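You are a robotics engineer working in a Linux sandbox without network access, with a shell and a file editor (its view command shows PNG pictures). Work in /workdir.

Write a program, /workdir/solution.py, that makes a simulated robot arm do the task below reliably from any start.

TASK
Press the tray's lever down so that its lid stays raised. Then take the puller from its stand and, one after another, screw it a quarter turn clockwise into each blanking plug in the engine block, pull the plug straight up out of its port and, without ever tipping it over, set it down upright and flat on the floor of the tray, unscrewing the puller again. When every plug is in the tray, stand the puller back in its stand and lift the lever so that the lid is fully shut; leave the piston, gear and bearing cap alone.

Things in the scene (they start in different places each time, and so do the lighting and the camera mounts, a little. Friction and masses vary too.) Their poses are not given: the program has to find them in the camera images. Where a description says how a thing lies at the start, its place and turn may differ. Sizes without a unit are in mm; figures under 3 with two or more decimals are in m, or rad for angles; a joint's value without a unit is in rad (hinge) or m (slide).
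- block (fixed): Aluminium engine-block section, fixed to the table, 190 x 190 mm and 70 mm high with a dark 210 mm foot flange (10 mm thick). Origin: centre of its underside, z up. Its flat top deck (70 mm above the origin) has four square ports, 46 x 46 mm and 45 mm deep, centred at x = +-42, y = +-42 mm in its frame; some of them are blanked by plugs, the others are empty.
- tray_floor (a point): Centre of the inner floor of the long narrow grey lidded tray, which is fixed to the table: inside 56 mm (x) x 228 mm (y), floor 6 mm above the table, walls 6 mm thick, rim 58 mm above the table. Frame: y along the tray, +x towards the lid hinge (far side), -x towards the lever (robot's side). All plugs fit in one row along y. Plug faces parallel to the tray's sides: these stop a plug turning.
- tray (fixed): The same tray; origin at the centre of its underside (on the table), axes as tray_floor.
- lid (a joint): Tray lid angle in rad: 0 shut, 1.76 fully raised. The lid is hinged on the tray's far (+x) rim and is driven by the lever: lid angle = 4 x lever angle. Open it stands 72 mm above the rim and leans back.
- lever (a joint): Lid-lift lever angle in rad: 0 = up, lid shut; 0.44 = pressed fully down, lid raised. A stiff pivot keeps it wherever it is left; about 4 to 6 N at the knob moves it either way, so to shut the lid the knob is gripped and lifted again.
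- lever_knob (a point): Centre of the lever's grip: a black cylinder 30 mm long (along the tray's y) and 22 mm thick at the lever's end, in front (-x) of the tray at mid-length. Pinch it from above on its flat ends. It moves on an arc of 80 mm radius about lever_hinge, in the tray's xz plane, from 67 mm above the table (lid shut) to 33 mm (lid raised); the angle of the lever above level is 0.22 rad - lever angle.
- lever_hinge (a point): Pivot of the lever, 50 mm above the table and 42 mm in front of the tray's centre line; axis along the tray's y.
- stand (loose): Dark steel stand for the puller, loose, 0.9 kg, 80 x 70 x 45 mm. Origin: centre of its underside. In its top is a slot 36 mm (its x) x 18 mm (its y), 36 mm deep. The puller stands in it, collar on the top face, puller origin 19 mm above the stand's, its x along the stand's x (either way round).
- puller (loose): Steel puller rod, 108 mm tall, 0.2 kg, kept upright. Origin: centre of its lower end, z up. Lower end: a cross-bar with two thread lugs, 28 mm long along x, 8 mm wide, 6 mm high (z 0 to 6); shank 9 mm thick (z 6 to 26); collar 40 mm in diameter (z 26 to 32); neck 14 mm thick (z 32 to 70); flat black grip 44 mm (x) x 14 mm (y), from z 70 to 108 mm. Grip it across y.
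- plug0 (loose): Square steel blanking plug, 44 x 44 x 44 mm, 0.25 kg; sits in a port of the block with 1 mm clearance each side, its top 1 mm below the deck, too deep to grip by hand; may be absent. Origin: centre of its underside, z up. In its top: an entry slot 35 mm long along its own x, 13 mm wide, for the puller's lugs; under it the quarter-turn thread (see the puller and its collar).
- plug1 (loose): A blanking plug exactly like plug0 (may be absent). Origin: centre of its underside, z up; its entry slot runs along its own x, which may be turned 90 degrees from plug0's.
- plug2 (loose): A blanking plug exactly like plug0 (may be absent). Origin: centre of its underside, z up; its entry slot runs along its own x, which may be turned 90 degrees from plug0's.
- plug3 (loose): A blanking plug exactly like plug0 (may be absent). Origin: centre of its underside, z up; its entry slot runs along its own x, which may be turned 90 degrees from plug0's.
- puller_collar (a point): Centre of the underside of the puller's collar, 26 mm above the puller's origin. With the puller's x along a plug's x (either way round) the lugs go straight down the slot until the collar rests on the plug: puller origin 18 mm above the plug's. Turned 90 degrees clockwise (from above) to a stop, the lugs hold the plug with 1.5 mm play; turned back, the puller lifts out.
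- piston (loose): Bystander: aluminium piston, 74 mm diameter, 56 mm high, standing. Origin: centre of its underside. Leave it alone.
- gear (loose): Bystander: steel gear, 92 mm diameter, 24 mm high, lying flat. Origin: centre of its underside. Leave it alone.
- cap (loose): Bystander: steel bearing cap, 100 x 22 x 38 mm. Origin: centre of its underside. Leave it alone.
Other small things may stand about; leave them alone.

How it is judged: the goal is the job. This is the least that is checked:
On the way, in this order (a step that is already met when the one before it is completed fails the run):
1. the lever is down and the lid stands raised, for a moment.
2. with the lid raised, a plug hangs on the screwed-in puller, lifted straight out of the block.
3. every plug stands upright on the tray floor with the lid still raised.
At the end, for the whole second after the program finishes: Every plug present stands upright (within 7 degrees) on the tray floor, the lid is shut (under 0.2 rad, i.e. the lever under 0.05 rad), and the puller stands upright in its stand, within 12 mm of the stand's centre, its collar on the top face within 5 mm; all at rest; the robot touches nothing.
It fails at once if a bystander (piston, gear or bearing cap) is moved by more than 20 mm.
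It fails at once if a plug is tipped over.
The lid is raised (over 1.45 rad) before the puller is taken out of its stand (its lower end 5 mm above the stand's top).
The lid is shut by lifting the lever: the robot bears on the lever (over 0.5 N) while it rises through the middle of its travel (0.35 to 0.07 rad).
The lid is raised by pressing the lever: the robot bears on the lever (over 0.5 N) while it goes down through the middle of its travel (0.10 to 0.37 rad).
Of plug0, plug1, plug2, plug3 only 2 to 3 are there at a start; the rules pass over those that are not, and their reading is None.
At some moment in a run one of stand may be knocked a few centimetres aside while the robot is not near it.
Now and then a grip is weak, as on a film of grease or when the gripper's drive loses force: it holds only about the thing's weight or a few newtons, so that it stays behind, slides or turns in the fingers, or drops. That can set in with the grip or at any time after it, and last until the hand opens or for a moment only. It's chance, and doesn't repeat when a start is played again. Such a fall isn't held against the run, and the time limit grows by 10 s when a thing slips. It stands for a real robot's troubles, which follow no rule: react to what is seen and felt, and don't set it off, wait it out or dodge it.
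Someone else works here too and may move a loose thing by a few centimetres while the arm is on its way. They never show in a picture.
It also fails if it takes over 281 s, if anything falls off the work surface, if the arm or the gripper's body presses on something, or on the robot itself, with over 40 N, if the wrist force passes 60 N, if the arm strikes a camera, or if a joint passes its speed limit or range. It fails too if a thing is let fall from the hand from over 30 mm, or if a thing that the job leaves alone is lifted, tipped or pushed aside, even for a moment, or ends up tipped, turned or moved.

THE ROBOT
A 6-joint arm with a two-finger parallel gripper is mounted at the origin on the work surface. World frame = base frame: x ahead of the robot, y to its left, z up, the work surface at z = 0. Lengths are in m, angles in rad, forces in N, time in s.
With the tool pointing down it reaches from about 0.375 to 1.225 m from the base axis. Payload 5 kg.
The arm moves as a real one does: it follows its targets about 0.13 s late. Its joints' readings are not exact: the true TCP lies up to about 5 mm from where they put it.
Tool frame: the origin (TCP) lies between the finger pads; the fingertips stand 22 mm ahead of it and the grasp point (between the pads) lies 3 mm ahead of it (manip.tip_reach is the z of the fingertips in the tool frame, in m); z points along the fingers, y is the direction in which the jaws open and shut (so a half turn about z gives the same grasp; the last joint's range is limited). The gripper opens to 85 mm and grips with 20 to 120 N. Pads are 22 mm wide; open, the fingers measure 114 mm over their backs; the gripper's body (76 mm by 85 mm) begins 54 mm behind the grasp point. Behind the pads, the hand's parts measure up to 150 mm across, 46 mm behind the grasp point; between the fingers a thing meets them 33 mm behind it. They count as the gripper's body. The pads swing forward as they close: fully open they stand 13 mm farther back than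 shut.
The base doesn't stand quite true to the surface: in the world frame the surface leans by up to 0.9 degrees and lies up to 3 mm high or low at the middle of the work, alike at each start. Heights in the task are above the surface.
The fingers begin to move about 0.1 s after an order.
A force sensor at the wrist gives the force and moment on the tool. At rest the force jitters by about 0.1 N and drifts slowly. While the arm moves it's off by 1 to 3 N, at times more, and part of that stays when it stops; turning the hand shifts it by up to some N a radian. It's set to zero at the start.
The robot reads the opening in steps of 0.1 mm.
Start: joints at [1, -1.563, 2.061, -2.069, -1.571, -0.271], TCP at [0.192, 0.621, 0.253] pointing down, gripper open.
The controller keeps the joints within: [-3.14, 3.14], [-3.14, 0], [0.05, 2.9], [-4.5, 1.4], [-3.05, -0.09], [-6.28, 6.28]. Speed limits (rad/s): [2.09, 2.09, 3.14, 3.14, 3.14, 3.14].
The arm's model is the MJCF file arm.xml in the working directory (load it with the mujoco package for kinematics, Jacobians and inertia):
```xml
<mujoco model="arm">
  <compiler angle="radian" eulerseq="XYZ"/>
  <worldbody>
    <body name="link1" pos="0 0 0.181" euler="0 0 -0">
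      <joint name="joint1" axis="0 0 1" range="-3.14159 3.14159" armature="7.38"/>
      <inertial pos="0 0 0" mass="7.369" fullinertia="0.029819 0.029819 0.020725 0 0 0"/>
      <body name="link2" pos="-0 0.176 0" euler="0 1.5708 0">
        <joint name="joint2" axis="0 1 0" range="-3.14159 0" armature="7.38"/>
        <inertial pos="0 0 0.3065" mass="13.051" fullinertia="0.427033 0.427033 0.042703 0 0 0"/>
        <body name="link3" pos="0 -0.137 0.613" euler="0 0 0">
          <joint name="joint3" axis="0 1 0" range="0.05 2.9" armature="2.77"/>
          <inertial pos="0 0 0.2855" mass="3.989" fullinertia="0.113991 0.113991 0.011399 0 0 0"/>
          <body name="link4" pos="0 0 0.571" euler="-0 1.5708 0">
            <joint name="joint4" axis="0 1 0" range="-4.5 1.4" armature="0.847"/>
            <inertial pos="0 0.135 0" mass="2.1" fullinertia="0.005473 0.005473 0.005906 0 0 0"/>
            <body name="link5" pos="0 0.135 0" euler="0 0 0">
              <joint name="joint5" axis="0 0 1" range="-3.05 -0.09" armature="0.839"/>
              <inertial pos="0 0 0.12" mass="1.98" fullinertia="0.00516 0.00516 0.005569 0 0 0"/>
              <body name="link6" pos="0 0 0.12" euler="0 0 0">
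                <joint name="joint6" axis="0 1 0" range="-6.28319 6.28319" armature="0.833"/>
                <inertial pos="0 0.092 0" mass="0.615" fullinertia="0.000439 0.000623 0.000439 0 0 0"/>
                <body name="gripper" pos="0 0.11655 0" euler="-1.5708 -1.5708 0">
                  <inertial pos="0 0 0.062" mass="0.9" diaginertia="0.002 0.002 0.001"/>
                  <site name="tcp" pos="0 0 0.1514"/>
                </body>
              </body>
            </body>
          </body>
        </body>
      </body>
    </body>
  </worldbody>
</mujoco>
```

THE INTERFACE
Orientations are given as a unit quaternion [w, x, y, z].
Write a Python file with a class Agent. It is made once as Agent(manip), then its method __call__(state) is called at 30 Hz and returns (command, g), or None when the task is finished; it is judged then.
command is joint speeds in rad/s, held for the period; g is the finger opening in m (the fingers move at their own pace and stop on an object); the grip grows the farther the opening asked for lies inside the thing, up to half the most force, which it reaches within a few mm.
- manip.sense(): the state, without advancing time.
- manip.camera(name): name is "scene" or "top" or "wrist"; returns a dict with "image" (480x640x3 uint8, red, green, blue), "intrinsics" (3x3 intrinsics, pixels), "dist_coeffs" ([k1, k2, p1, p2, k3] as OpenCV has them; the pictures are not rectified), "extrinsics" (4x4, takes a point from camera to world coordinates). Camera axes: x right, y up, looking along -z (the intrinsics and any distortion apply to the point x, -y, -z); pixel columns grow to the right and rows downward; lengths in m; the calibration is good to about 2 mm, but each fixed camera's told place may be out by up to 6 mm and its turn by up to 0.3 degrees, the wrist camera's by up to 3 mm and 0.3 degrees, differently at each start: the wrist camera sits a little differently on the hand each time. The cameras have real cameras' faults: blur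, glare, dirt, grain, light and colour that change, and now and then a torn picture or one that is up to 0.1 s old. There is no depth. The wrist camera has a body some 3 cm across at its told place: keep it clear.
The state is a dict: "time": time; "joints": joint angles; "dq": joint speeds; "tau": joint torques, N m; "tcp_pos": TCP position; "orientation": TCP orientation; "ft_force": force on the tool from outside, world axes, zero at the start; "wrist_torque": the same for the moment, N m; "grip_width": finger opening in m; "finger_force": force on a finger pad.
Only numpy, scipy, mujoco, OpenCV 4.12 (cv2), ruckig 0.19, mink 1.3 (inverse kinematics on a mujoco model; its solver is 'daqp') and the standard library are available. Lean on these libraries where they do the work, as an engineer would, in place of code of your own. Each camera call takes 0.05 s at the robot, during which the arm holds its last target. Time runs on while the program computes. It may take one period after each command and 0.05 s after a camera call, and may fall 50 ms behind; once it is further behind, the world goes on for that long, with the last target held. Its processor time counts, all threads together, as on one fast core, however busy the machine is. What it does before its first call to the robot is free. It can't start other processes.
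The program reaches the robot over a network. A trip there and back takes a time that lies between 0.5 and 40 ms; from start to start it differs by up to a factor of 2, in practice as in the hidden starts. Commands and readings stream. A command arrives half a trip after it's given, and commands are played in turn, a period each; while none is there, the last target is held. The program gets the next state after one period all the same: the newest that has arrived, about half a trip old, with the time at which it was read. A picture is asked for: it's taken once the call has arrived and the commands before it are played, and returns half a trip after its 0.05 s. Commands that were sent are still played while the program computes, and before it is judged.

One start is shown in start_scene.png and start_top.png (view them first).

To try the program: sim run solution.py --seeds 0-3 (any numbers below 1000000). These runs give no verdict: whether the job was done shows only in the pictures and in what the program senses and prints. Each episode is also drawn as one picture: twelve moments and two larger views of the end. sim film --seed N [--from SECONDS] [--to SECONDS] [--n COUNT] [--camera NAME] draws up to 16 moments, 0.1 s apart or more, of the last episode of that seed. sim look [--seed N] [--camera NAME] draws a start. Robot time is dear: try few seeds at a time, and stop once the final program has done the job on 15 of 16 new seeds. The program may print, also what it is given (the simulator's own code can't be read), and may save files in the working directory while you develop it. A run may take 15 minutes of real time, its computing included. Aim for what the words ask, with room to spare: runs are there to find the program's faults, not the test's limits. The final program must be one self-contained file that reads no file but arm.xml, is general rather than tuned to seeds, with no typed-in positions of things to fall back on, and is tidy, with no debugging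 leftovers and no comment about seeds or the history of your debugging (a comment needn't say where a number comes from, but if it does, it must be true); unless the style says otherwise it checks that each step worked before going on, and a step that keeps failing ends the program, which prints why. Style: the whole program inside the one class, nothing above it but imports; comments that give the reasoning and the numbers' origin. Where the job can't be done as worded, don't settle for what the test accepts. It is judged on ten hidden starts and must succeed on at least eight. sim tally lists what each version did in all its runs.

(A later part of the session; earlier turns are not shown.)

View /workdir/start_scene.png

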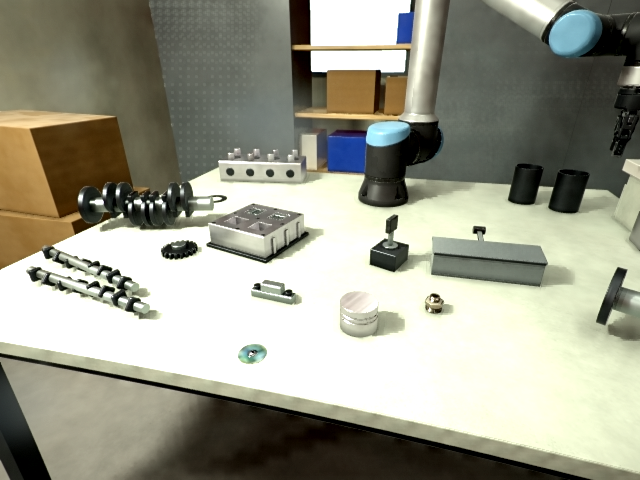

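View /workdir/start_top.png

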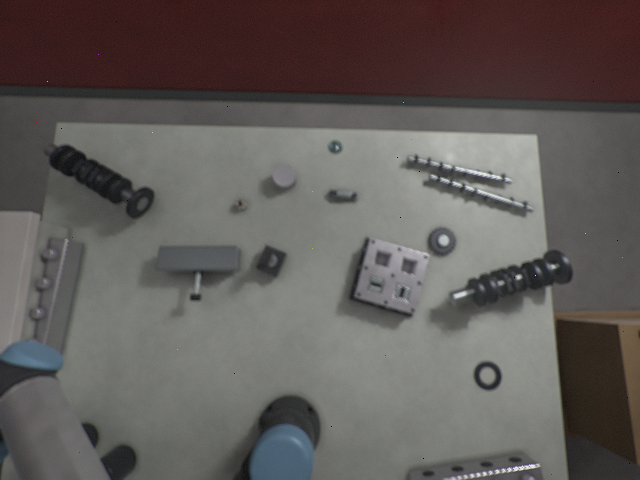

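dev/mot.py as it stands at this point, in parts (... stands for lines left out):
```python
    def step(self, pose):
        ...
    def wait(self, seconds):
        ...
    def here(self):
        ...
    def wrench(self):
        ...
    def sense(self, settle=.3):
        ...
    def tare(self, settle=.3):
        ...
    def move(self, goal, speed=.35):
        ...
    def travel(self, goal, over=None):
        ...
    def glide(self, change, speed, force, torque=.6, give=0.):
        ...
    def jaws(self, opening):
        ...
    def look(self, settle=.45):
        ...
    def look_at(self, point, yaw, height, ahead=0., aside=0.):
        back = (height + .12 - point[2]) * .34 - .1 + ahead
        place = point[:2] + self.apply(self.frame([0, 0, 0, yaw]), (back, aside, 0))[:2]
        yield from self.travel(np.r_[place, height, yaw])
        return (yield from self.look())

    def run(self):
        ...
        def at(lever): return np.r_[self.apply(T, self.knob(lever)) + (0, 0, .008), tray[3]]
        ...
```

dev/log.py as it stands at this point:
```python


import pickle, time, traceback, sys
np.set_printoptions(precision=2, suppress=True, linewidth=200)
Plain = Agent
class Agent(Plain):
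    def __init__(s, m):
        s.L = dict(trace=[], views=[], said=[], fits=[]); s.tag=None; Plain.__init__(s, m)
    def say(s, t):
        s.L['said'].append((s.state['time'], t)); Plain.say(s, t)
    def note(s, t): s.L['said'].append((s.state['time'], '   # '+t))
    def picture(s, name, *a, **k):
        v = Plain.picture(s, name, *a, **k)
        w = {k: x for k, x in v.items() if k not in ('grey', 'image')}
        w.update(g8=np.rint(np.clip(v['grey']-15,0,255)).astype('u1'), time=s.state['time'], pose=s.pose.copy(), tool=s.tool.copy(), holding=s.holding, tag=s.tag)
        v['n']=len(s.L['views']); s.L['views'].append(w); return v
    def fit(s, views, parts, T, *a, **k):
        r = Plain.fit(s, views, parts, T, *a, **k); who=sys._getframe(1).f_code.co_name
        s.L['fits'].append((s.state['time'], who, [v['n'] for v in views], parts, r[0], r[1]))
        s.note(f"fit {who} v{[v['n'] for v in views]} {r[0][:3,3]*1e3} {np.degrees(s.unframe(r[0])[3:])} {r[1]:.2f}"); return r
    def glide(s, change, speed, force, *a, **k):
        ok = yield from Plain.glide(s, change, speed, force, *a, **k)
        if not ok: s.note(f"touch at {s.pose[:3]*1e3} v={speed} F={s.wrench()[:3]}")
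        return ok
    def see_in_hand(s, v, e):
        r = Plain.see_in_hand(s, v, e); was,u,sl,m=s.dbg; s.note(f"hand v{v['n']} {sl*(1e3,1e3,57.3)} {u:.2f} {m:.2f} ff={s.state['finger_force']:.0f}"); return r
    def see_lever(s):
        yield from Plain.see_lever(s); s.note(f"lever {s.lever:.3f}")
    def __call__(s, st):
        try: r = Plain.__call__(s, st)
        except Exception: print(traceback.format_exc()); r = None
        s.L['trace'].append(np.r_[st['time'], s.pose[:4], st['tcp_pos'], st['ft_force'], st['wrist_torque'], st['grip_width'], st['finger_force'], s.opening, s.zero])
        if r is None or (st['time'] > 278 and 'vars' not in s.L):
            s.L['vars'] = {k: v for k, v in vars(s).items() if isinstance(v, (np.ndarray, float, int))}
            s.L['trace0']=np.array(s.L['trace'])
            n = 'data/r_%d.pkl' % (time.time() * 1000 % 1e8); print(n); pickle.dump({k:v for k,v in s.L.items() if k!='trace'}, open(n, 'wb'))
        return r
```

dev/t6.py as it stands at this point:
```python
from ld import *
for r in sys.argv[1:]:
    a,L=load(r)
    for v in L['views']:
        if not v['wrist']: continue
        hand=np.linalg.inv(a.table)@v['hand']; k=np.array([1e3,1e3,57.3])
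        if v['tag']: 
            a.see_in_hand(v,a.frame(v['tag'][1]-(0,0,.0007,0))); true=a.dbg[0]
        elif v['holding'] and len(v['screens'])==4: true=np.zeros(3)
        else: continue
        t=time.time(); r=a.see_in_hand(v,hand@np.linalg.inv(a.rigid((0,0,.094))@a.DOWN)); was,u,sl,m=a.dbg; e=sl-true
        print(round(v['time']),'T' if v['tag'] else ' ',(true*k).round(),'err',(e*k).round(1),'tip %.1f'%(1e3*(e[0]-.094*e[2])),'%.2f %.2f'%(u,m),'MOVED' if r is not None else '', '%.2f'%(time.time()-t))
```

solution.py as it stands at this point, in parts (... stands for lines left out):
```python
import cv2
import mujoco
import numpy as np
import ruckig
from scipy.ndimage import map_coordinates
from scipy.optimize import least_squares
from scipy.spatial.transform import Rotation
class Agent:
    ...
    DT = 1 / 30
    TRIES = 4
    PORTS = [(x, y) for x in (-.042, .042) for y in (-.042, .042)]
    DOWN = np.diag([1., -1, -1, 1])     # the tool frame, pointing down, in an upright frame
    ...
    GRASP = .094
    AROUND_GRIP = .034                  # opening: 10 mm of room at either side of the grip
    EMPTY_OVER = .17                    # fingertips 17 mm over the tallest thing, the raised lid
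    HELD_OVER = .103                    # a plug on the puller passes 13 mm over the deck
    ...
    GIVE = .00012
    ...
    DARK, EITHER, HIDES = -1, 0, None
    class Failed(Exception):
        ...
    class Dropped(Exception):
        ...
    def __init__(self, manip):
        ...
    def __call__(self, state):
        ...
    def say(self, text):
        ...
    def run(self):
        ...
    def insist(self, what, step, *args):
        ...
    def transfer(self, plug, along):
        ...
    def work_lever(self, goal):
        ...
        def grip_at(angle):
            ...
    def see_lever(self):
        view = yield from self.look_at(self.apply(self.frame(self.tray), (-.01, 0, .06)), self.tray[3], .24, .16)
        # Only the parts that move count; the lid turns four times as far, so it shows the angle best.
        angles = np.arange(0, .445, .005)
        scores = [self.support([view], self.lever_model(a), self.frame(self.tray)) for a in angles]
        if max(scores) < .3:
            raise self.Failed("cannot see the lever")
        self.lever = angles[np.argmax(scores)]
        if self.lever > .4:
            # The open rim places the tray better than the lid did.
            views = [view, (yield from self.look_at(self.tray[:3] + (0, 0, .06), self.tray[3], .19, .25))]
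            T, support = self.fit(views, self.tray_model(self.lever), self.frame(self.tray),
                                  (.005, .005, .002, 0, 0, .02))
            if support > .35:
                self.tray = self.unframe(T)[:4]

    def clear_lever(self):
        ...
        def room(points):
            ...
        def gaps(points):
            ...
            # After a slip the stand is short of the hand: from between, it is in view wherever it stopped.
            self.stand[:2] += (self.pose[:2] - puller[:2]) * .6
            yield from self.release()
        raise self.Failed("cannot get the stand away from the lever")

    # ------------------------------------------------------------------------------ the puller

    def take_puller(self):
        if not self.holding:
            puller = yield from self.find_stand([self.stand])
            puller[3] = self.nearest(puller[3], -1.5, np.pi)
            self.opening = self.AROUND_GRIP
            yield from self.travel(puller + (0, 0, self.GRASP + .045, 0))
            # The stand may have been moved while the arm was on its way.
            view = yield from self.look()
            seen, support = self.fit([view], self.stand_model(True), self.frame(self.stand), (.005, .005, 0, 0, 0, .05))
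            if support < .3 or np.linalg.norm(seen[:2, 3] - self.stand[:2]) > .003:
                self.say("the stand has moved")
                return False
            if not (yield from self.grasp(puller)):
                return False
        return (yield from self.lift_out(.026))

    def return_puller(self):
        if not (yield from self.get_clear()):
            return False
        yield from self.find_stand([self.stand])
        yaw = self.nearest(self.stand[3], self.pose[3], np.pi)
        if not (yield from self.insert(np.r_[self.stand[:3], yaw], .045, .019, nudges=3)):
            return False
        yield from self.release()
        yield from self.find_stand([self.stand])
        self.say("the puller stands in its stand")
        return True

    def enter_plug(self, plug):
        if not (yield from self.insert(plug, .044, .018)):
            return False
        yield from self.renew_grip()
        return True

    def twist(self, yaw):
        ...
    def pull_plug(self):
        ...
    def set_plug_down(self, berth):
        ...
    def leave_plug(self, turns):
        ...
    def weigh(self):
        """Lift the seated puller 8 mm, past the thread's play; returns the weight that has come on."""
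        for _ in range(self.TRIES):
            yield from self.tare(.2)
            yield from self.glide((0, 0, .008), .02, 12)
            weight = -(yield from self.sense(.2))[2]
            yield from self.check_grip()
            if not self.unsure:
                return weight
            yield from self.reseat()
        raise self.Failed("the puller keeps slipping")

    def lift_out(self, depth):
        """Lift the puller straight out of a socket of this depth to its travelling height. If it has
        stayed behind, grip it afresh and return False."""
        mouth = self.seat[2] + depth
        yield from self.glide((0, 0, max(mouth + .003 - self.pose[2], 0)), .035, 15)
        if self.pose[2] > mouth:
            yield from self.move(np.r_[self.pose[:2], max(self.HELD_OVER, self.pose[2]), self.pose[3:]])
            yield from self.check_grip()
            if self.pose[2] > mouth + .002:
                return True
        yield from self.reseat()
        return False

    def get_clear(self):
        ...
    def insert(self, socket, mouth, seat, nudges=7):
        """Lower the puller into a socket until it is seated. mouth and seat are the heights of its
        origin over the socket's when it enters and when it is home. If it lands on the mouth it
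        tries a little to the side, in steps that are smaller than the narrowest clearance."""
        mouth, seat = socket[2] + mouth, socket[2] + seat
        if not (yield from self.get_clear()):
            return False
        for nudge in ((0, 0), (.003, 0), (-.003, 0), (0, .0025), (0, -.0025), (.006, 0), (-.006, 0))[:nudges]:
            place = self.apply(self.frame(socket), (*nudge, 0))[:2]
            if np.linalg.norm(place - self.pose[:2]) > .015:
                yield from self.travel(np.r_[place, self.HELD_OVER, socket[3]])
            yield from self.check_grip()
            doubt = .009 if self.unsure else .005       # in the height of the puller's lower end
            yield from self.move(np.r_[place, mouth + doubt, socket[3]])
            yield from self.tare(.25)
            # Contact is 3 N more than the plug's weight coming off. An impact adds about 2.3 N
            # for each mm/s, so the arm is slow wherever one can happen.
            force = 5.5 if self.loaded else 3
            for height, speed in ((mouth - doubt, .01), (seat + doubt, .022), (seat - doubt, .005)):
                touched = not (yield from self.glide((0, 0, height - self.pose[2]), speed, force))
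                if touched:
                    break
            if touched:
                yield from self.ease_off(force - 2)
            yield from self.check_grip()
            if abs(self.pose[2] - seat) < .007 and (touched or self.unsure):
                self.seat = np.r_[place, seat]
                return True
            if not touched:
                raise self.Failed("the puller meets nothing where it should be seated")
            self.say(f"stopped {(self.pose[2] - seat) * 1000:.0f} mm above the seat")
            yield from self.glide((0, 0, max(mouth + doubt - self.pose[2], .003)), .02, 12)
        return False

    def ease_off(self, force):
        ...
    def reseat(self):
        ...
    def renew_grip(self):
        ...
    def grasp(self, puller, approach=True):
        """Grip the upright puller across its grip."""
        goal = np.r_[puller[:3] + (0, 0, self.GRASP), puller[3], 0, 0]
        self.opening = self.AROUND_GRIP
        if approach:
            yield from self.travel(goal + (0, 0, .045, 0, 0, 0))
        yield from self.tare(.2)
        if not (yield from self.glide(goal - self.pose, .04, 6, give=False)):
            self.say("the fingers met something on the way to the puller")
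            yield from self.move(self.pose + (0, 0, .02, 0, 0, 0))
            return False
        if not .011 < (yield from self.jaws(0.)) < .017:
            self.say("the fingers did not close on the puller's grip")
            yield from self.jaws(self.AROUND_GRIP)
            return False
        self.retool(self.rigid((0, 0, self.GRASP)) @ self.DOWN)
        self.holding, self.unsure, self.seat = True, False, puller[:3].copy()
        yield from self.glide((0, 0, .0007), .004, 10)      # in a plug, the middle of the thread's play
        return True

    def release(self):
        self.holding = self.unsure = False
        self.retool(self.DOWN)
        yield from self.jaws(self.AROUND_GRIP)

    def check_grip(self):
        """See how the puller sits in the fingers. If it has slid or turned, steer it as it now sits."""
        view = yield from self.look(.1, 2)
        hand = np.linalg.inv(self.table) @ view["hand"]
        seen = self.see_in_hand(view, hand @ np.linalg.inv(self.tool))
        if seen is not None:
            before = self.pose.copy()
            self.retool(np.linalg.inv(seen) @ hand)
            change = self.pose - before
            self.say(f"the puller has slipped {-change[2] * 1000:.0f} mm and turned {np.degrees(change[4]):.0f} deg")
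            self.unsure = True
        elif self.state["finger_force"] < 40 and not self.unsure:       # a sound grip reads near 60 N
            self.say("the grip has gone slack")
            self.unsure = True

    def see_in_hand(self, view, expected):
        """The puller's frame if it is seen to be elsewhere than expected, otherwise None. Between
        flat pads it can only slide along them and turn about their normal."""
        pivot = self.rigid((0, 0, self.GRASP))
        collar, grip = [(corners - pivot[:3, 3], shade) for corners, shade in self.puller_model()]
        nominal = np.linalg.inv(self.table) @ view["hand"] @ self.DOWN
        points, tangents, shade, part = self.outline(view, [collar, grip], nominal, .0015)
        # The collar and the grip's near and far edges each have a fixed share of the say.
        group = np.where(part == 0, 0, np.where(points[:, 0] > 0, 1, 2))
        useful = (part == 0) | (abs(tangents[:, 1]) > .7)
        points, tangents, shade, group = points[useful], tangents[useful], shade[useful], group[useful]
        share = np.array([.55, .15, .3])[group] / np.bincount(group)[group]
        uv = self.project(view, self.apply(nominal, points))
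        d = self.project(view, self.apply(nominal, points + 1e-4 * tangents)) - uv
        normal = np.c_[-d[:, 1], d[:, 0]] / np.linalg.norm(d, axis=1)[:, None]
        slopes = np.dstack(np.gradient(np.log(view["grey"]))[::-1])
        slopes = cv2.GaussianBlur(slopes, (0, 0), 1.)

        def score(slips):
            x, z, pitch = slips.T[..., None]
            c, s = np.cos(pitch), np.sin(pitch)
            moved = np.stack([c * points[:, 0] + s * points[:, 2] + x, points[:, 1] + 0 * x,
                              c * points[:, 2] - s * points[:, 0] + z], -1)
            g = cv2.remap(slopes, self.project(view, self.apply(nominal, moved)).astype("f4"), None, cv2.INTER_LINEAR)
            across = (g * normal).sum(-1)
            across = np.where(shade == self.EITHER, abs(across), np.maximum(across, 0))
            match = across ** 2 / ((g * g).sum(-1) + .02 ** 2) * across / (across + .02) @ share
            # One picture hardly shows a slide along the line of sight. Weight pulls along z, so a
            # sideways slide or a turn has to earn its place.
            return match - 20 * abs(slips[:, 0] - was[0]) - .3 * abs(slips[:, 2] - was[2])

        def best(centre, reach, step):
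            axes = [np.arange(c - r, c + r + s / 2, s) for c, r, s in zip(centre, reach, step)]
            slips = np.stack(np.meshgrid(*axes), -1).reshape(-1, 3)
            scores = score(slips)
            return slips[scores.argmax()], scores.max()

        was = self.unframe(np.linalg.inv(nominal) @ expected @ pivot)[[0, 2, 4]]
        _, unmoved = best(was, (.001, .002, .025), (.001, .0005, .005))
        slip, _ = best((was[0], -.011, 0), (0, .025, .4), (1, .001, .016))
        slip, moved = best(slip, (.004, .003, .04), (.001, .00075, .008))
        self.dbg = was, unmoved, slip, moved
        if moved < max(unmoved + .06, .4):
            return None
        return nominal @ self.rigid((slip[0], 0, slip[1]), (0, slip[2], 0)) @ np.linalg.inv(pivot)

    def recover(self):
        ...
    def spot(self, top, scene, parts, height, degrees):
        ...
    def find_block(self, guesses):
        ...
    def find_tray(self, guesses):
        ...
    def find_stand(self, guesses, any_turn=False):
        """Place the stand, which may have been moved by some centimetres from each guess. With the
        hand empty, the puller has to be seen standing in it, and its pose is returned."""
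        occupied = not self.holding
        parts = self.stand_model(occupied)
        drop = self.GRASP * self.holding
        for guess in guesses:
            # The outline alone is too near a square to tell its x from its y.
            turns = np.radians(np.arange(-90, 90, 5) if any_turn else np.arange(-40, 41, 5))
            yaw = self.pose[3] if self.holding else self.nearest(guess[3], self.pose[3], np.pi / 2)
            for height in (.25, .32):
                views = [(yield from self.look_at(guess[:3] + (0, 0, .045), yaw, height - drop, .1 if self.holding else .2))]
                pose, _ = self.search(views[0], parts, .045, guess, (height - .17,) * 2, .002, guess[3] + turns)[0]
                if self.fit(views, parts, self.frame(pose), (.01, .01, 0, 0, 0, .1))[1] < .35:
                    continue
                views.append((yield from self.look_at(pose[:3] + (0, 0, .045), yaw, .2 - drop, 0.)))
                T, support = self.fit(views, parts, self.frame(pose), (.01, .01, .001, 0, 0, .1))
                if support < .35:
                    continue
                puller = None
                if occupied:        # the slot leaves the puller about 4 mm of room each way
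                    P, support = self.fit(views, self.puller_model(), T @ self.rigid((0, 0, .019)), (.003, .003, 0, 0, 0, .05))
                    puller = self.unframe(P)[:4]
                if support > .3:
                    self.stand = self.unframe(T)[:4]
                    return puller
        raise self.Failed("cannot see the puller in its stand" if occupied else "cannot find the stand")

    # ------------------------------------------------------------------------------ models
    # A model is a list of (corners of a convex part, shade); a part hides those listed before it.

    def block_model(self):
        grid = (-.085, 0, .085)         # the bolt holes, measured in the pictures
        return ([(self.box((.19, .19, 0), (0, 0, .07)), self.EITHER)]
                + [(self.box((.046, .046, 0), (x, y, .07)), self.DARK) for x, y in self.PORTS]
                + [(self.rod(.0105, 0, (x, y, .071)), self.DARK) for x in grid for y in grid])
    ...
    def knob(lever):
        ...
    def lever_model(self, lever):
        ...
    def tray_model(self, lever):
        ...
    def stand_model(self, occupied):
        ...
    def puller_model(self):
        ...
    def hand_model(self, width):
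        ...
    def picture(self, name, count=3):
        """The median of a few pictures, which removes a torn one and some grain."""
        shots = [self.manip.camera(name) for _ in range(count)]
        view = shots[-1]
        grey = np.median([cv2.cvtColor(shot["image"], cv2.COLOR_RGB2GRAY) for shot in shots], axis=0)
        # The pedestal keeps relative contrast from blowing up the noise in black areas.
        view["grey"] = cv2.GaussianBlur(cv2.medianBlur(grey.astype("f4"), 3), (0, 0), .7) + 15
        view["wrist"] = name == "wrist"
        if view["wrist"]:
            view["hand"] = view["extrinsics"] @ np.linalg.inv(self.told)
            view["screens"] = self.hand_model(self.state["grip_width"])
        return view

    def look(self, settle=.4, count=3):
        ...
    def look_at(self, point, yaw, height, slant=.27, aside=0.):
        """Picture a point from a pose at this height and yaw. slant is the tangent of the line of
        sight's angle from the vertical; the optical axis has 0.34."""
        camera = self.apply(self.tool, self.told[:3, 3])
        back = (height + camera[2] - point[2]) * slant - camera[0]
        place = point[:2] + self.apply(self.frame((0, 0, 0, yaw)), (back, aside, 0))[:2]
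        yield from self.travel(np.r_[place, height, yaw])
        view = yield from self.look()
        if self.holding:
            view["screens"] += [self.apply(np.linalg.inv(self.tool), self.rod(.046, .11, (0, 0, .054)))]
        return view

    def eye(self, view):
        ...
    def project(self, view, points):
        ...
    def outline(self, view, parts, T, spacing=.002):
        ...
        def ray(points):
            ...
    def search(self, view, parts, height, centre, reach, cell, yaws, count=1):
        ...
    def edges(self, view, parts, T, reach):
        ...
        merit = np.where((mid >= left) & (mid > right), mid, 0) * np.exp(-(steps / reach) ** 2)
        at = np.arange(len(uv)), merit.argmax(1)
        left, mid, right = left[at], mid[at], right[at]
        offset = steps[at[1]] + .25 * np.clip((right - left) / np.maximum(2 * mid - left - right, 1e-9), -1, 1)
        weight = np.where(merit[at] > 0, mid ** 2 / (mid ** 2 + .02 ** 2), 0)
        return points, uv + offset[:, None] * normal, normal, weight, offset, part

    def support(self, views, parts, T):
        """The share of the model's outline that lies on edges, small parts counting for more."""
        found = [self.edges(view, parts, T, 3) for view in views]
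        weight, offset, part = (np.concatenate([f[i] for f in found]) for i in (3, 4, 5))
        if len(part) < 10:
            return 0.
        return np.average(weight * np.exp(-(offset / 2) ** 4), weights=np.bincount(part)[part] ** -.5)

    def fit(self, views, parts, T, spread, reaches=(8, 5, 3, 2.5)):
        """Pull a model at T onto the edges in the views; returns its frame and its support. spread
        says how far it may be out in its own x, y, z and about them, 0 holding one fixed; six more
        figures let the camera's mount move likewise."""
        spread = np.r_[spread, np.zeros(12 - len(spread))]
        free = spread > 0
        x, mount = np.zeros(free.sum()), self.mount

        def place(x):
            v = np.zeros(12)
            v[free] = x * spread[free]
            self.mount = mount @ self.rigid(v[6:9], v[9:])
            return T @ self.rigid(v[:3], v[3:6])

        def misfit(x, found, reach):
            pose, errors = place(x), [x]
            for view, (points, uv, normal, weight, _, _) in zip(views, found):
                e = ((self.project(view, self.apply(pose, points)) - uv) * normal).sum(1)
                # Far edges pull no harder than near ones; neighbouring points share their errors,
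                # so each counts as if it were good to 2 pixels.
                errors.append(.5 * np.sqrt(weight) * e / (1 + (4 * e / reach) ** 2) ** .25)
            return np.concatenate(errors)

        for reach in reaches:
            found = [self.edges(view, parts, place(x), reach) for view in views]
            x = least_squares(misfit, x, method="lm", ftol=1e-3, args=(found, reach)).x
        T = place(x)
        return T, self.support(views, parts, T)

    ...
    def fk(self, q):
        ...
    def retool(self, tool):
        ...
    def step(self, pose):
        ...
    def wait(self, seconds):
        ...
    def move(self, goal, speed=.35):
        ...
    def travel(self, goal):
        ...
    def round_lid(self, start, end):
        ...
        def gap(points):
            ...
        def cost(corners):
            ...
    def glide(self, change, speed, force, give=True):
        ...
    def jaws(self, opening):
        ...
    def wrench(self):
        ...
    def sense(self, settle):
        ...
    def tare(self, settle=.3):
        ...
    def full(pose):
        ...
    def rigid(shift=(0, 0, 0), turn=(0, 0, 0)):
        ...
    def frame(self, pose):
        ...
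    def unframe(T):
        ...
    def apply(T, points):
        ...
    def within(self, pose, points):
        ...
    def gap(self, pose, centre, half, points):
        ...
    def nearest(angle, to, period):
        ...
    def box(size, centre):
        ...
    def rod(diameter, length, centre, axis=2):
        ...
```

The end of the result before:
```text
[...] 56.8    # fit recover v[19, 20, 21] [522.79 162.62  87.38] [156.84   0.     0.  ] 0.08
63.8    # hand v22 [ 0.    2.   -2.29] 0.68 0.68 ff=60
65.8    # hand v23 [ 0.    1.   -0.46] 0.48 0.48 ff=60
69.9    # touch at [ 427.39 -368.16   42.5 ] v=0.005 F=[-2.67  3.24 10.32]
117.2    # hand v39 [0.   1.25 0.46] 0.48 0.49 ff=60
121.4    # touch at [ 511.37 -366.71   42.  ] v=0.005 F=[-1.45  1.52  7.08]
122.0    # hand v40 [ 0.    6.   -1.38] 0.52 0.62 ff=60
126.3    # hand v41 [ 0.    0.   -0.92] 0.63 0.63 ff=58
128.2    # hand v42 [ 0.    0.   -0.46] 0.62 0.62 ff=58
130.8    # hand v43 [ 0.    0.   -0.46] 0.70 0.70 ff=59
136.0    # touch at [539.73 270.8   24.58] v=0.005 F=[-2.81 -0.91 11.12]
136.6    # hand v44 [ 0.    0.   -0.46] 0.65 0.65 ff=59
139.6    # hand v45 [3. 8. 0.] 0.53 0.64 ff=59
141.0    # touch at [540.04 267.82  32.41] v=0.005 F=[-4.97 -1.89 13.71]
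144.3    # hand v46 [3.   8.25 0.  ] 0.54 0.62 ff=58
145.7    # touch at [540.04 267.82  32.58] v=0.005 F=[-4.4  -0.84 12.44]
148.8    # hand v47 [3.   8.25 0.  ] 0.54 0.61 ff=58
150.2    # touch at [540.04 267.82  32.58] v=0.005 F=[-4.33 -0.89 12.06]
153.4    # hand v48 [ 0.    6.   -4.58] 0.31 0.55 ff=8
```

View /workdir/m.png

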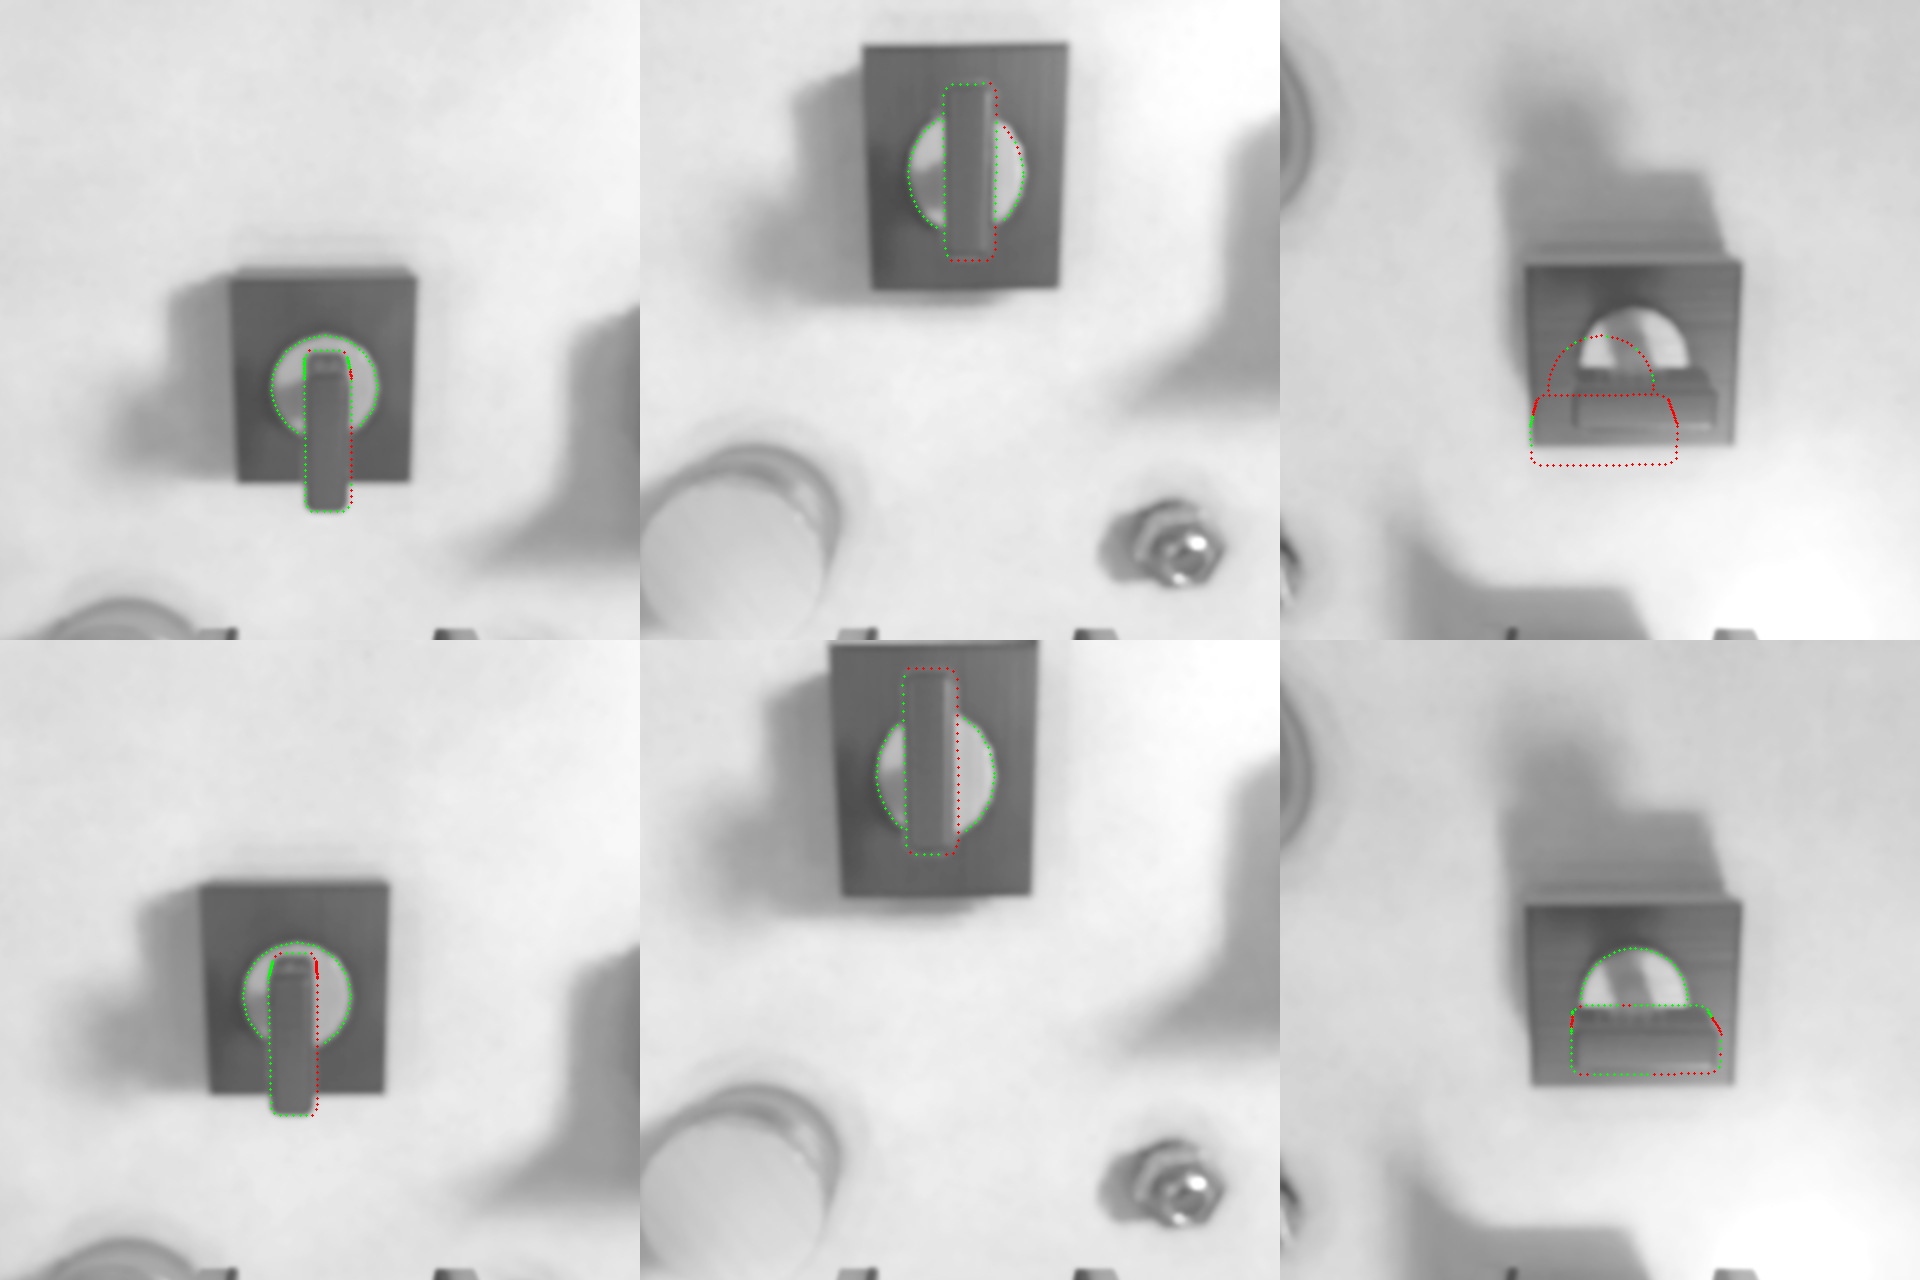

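```bash
cd /workdir; python - <<'E'
exec(open('dev/ed.py').read())
rep("""            across = (g * normal).sum(-1)
            across = np.where(shade == self.EITHER, abs(across), np.maximum(across, 0))
""","""            across = abs((g * normal).sum(-1))
""")
rep("points, tangents, shade, part = self.outline(view, [collar, grip], nominal, .0015)","points, tangents, _, part = self.outline(view, [collar, grip], nominal, .0015)")
rep("points, tangents, shade, group = points[useful], tangents[useful], shade[useful], group[useful]","points, tangents, group = points[useful], tangents[useful], group[useful]")
rep("def see_in_hand(self, view, expected):","def see_in_hand(self, view, expected, pushed=False):")
rep("""flat pads it can only slide along them and turn about their normal.""","""flat pads it can only slide along them and turn about their normal, and it slides upwards
        only if it has been pushed.""")
rep("        slip, _ = best((was[0], -.011, 0), (0, .025, .4), (1, .001, .016))","""        low, high = -.036, .016 if pushed else was[1]       # out of the pads; against the palm
        slip, _ = best((was[0], (low + high) / 2, 0), (0, abs(high - low) / 2, .4), (1, .001, .016))""")
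rep("best(slip, (.004, .003, .04), (.001, .00075, .008))","best(slip, (.003, .002, .04), (.001, .0005, .008))")
rep("unmoved + .06","unmoved + .08")
rep("def check_grip(self):","def check_grip(self, pushed=False):")
rep("hand @ np.linalg.inv(self.tool))\n        if seen","hand @ np.linalg.inv(self.tool), pushed)\n        if seen")
rep("""            yield from self.check_grip()
            if abs(self.pose[2] - seat)""","""            yield from self.check_grip(pushed=not touched)
            if abs(self.pose[2] - seat)""")
rep("""            if not touched:
                raise self.Failed("the puller meets nothing where it should be seated")
            self.say(f"stopped {(self.pose[2] - seat) * 1000:.0f} mm above the seat")
            yield from self.glide((0, 0, max(mouth + doubt - self.pose[2], .003)), .02, 12)
""","""            self.say(f"stopped {(self.pose[2] - seat) * 1000:.0f} mm above the seat" if touched else "met no seat")
            yield from self.glide((0, 0, max(mouth + doubt - self.pose[2], .003)), .02, 12)
            if not touched:
                break
""")
between("    def take_puller(","    def enter_plug(",'''    def take_puller(self):
        if not self.holding:
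            puller = yield from self.find_stand([self.stand])
            puller[3] = self.nearest(puller[3], self.pose[3], np.pi)
            if not (yield from self.grasp(puller)):
                return False
        yield from self.weigh()
        return (yield from self.lift_out(.026))

    def return_puller(self):
        if not (yield from self.get_clear()):
            return False
        yield from self.find_stand([self.stand])
        yaw = self.nearest(self.stand[3], self.pose[3], np.pi)
        if not (yield from self.insert(np.r_[self.stand[:3], yaw], .045, .019, nudges=3)):
            return False
        # Had the stand been moved meanwhile, the collar could be resting on its edge.
        if not self.still_there((yield from self.look(.1)), self.stand_model(False), self.stand, .006):
            self.say("the stand has moved")
            return False
        yield from self.release()
        yield from self.find_stand([self.stand])
        self.say("the puller stands in its stand")
        return True

''')
rep("""            yield from self.travel(goal + (0, 0, .045, 0, 0, 0))
        yield from self.tare(.2)
        if not (yield from self.glide(goal - self.pose, .04, 6, give=False)):""","""            yield from self.travel(goal + (0, 0, .045, 0, 0, 0))
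            if not self.still_there((yield from self.look()), self.puller_model(), puller, .003):
                self.say("the puller has moved while the arm was on its way")
                return False
        yield from self.tare(.1 if approach else .2)
        if not (yield from self.glide(goal - self.pose, .035, 6, give=False)):""")
rep("""    # ------------------------------------------------------------------------------ models
""","""    def still_there(self, view, parts, pose, within):
        T, support = self.fit([view], parts, self.frame(pose), (.005, .005, 0, 0, 0, .05))
        return support > .35 and np.linalg.norm(T[:2, 3] - pose[:2]) < within

    # ------------------------------------------------------------------------------ models
""")
rep("""        view = yield from self.look()
        if self.holding:
            view["screens"] += [self.apply(np.linalg.inv(self.tool), self.rod(.046, .11, (0, 0, .054)))]
        return view
""","""        return (yield from self.look())
""")
rep("""            view["screens"] = self.hand_model(self.state["grip_width"])
""","""            view["screens"] = self.hand_model(self.state["grip_width"])
            if self.holding:
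                view["screens"].append(self.apply(np.linalg.inv(self.tool), self.rod(.046, .11, (0, 0, .054))))
""")
rep("self.outline(view, [collar, grip], nominal, .0015)","self.outline(dict(view, screens=view[\"screens\"][:4]), [collar, grip], nominal, .0015)")
rep("""        T = place(x)
        return T, self.support(views, parts, T)""","""        T = place(x)
        return T, min(self.support(view, parts, T) for view in views)""")
rep("returns its frame and its support. spread\n        says","returns its frame and its support in\n        the worst view, which is poor if the thing was moved between views. spread says")
between("    def support(","        if len(part) < 10",'''    def support(self, view, parts, T):
        """The share of the model's outline that lies on edges, small parts counting for more."""
        weight, offset, part = self.edges(view, parts, T, 3)[3:]
''')
rep("self.support([view], self.lever_model(a)","self.support(view, self.lever_model(a)")
rep("yaw = self.pose[3] if self.holding else self.nearest(guess[3], self.pose[3], np.pi / 2)","yaw = self.nearest(guess[3], np.clip(self.pose[3], -2.5, -.5), np.pi)")
save()
s=open('dev/log.py').read()
s=s.replace("def see_in_hand(s, v, e):","def see_in_hand(s, v, e, p):").replace("see_in_hand(s, v, e);","see_in_hand(s, v, e, p);")
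open('dev/log.py','w').write(s)
s=open('dev/t6.py').read()
s=s.replace("elif v['holding'] and len(v['screens'])==4","elif v['holding']").replace("print(round","print(round").replace("'%.2f %.2f'%(u,m)","'%.2f %.2f'%(u,m),'sus' if m>u+.03 else ''")
open('dev/t6.py','w').write(s)
E
python dev/t6.py 20982227 20947821 21661335 21577080 21571665 21597393 > o.txt; wc -l o.txt; awk '/ T /||/MOVED/||/sus/' o.txt
```

```text
194 o.txt
64 T [ 0. -1. -0.] err [-0.   0.2  0. ] tip -0.0 0.58 0.58   0.03
64 T [ 0. -4. -0.] err [-0.  -0.3  0.5] tip -0.8 0.52 0.58 sus  0.03
65 T [ 0.  2. -0.] err [-2.  -2.3 -0.5] tip -1.3 0.57 0.50   0.03
66 T [ 0. -8. -0.] err [-0.  -0.3  0.5] tip -0.8 0.46 0.62 sus MOVED 0.03
66 T [  0. -15.  -0.] err [-0.  -0.3  0.5] tip -0.8 0.39 0.64 sus MOVED 0.03
67 T [  0. -25.  -0.] err [-0.  -0.3  0.5] tip -0.8 0.16 0.65 sus MOVED 0.03
68 T [ 0. -3. -4.] err [-1.2 -0.3 -0.6] tip -0.2 0.45 0.57 sus MOVED 0.03
69 T [-0. -3.  4.] err [ 0.2 -0.3  0.1] tip -0.1 0.51 0.60 sus MOVED 0.03
70 T [-3. -6.  0.] err [3.  2.7 2.3] tip -0.8 0.55 0.61 sus  0.03
71 T [  2.  -9. -10.] err [-1.5  0.6 -1.5] tip 0.9 0.27 0.58 sus MOVED 0.03
72 T [-1. -9. 10.] err [1.5 0.1 1.5] tip -0.9 0.38 0.41   0.03
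73 T [ -7. -14.  20.] err [ 7.2  5.6 -2.1] tip 10.7 0.40 0.53 sus MOVED 0.03
75 T [  5. -15. -20.] err [-5.4 -9.8 28.7] tip -52.5 0.28 0.34 sus  0.03
90 T [ 0. -1. -0.] err [-0.  -0.8 -0.5] tip 0.7 0.74 0.74   0.03
91 T [ 0. -4. -0.] err [-0.  -0.8 -0.5] tip 0.7 0.62 0.75 sus MOVED 0.03
92 T [ 0.  2. -0.] err [-0.  -0.8 -0.5] tip 0.7 0.73 0.73   0.03
93 T [ 0. -8. -0.] err [-0.  -0.8 -0.5] tip 0.7 0.39 0.76 sus MOVED 0.03
93 T [  0. -15.  -0.] err [-0.  -0.8  0. ] tip -0.0 0.16 0.76 sus MOVED 0.03
94 T [  0. -25.  -0.] err [-0.  -0.8  0. ] tip -0.0 0.21 0.76 sus MOVED 0.04
95 T [ 0. -3. -4.] err [-0.2 -0.3 -0.6] tip 0.8 0.55 0.72 sus MOVED 0.03
96 T [-0. -3.  4.] err [ 0.2 -0.8 -0.3] tip 0.7 0.56 0.72 sus MOVED 0.03
97 T [-3. -6.  0.] err [3.  2.2 1.4] tip 0.8 0.64 0.71 sus  0.03
98 T [ 1. -9. -5.] err [-0.7 -0.8 -1. ] tip 0.8 0.12 0.73 sus MOVED 0.03
99 T [-1. -9.  5.] err [ 0.7 -0.3  0.1] tip 0.6 0.32 0.70 sus MOVED 0.03
100 T [ -5. -15.  10.] err [2.7 1.6 1.5] tip 0.2 0.30 0.55 sus MOVED 0.03
101 T [  3. -15. -10.] err [-2.7 -3.  -2.8] tip 2.0 0.13 0.71 sus MOVED 0.03
53 T [ 0. -1.  0.] err [-0.   0.7 -0. ] tip -0.0 0.70 0.70   0.04
53 T [ 0. -4.  0.] err [-0.   0.7 -0. ] tip -0.0 0.69 0.71   0.03
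54 T [0. 2. 0.] err [-0.  -0.3  0.5] tip -0.7 0.66 0.66   0.03
55 T [ 0. -8.  0.] err [-0.   0.2 -0. ] tip -0.0 0.35 0.72 sus MOVED 0.03
55 T [  0. -15.   0.] err [-0.   0.7 -0. ] tip -0.0 0.25 0.73 sus MOVED 0.03
56 T [  0. -25.   0.] err [-0.   0.2  0.5] tip -0.8 0.26 0.73 sus MOVED 0.03
57 T [ 0. -3. -4.] err [-0.2  1.2 -0.1] tip 0.0 0.54 0.65 sus MOVED 0.03
58 T [-0. -3.  4.] err [0.2 0.7 0.1] tip -0.1 0.57 0.66 sus MOVED 0.03
59 T [-3. -6.  0.] err [3.  3.7 1.8] tip 0.0 0.67 0.68   0.03
60 T [  1.  -9. -10.] err [-1.5 -0.4 -1. ] tip 0.2 0.16 0.66 sus MOVED 0.03
61 T [-1. -9. 10.] err [1.5 1.6 1. ] tip -0.2 0.22 0.47 sus MOVED 0.03
62 T [ -7. -14.  20.] err [ 7.2  6.6 -2.1] tip 10.7 0.19 0.46 sus MOVED 0.03
64 T [  5. -15. -20.] err [-5.3 -3.3 -5.2] tip 3.2 0.14 0.48 sus MOVED 0.03
67   [0. 0. 0.] err [ 0.  -7.5  0. ] tip -0.0 0.38 0.75 sus MOVED 0.03
86 T [-0. -1.  0.] err [  0.  -35.8   2.7] tip -4.5 0.66 0.48   0.03
87 T [ 0. -4.  0.] err [-0.   3.2 -1.4] tip 2.3 0.69 0.69   0.03
88 T [-0.  2.  0.] err [ 0.  -1.3 -0. ] tip 0.0 0.47 0.47   0.03
88 T [ 0. -8.  0.] err [-0.   2.7 -1.4] tip 2.3 0.58 0.71 sus MOVED 0.03
89 T [  0. -15.   0.] err [-0.   2.7 -0.9] tip 1.5 0.37 0.73 sus MOVED 0.03
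90 T [  0. -25.   0.] err [-0.   2.7 -0.9] tip 1.5 0.39 0.72 sus MOVED 0.03
91 T [ 0. -3. -4.] err [-0.2  4.2 -1.5] tip 2.3 0.52 0.68 sus MOVED 0.03
92 T [-0. -3.  4.] err [ 0.2  2.7 -1.2] tip 2.2 0.67 0.71 sus  0.03
93 T [-3. -6.  0.] err [3.  6.2 0.9] tip 1.5 0.70 0.70   0.03
93 T [ 1. -9. -5.] err [-0.7  3.2 -1.4] tip 1.6 0.24 0.68 sus MOVED 0.03
95 T [-1. -9.  5.] err [ 0.7  3.2 -0.9] tip 2.2 0.37 0.68 sus MOVED 0.03
95 T [ -5. -15.  10.] err [2.7 4.1 0.5] tip 1.8 0.35 0.54 sus MOVED 0.03
97 T [  3. -15. -10.] err [-1.7  2.5 -1.9] tip 1.5 0.38 0.66 sus MOVED 0.03
153   [0. 0. 0.] err [ 0. -8.  0.] tip -0.0 0.31 0.58 sus MOVED 0.03
```

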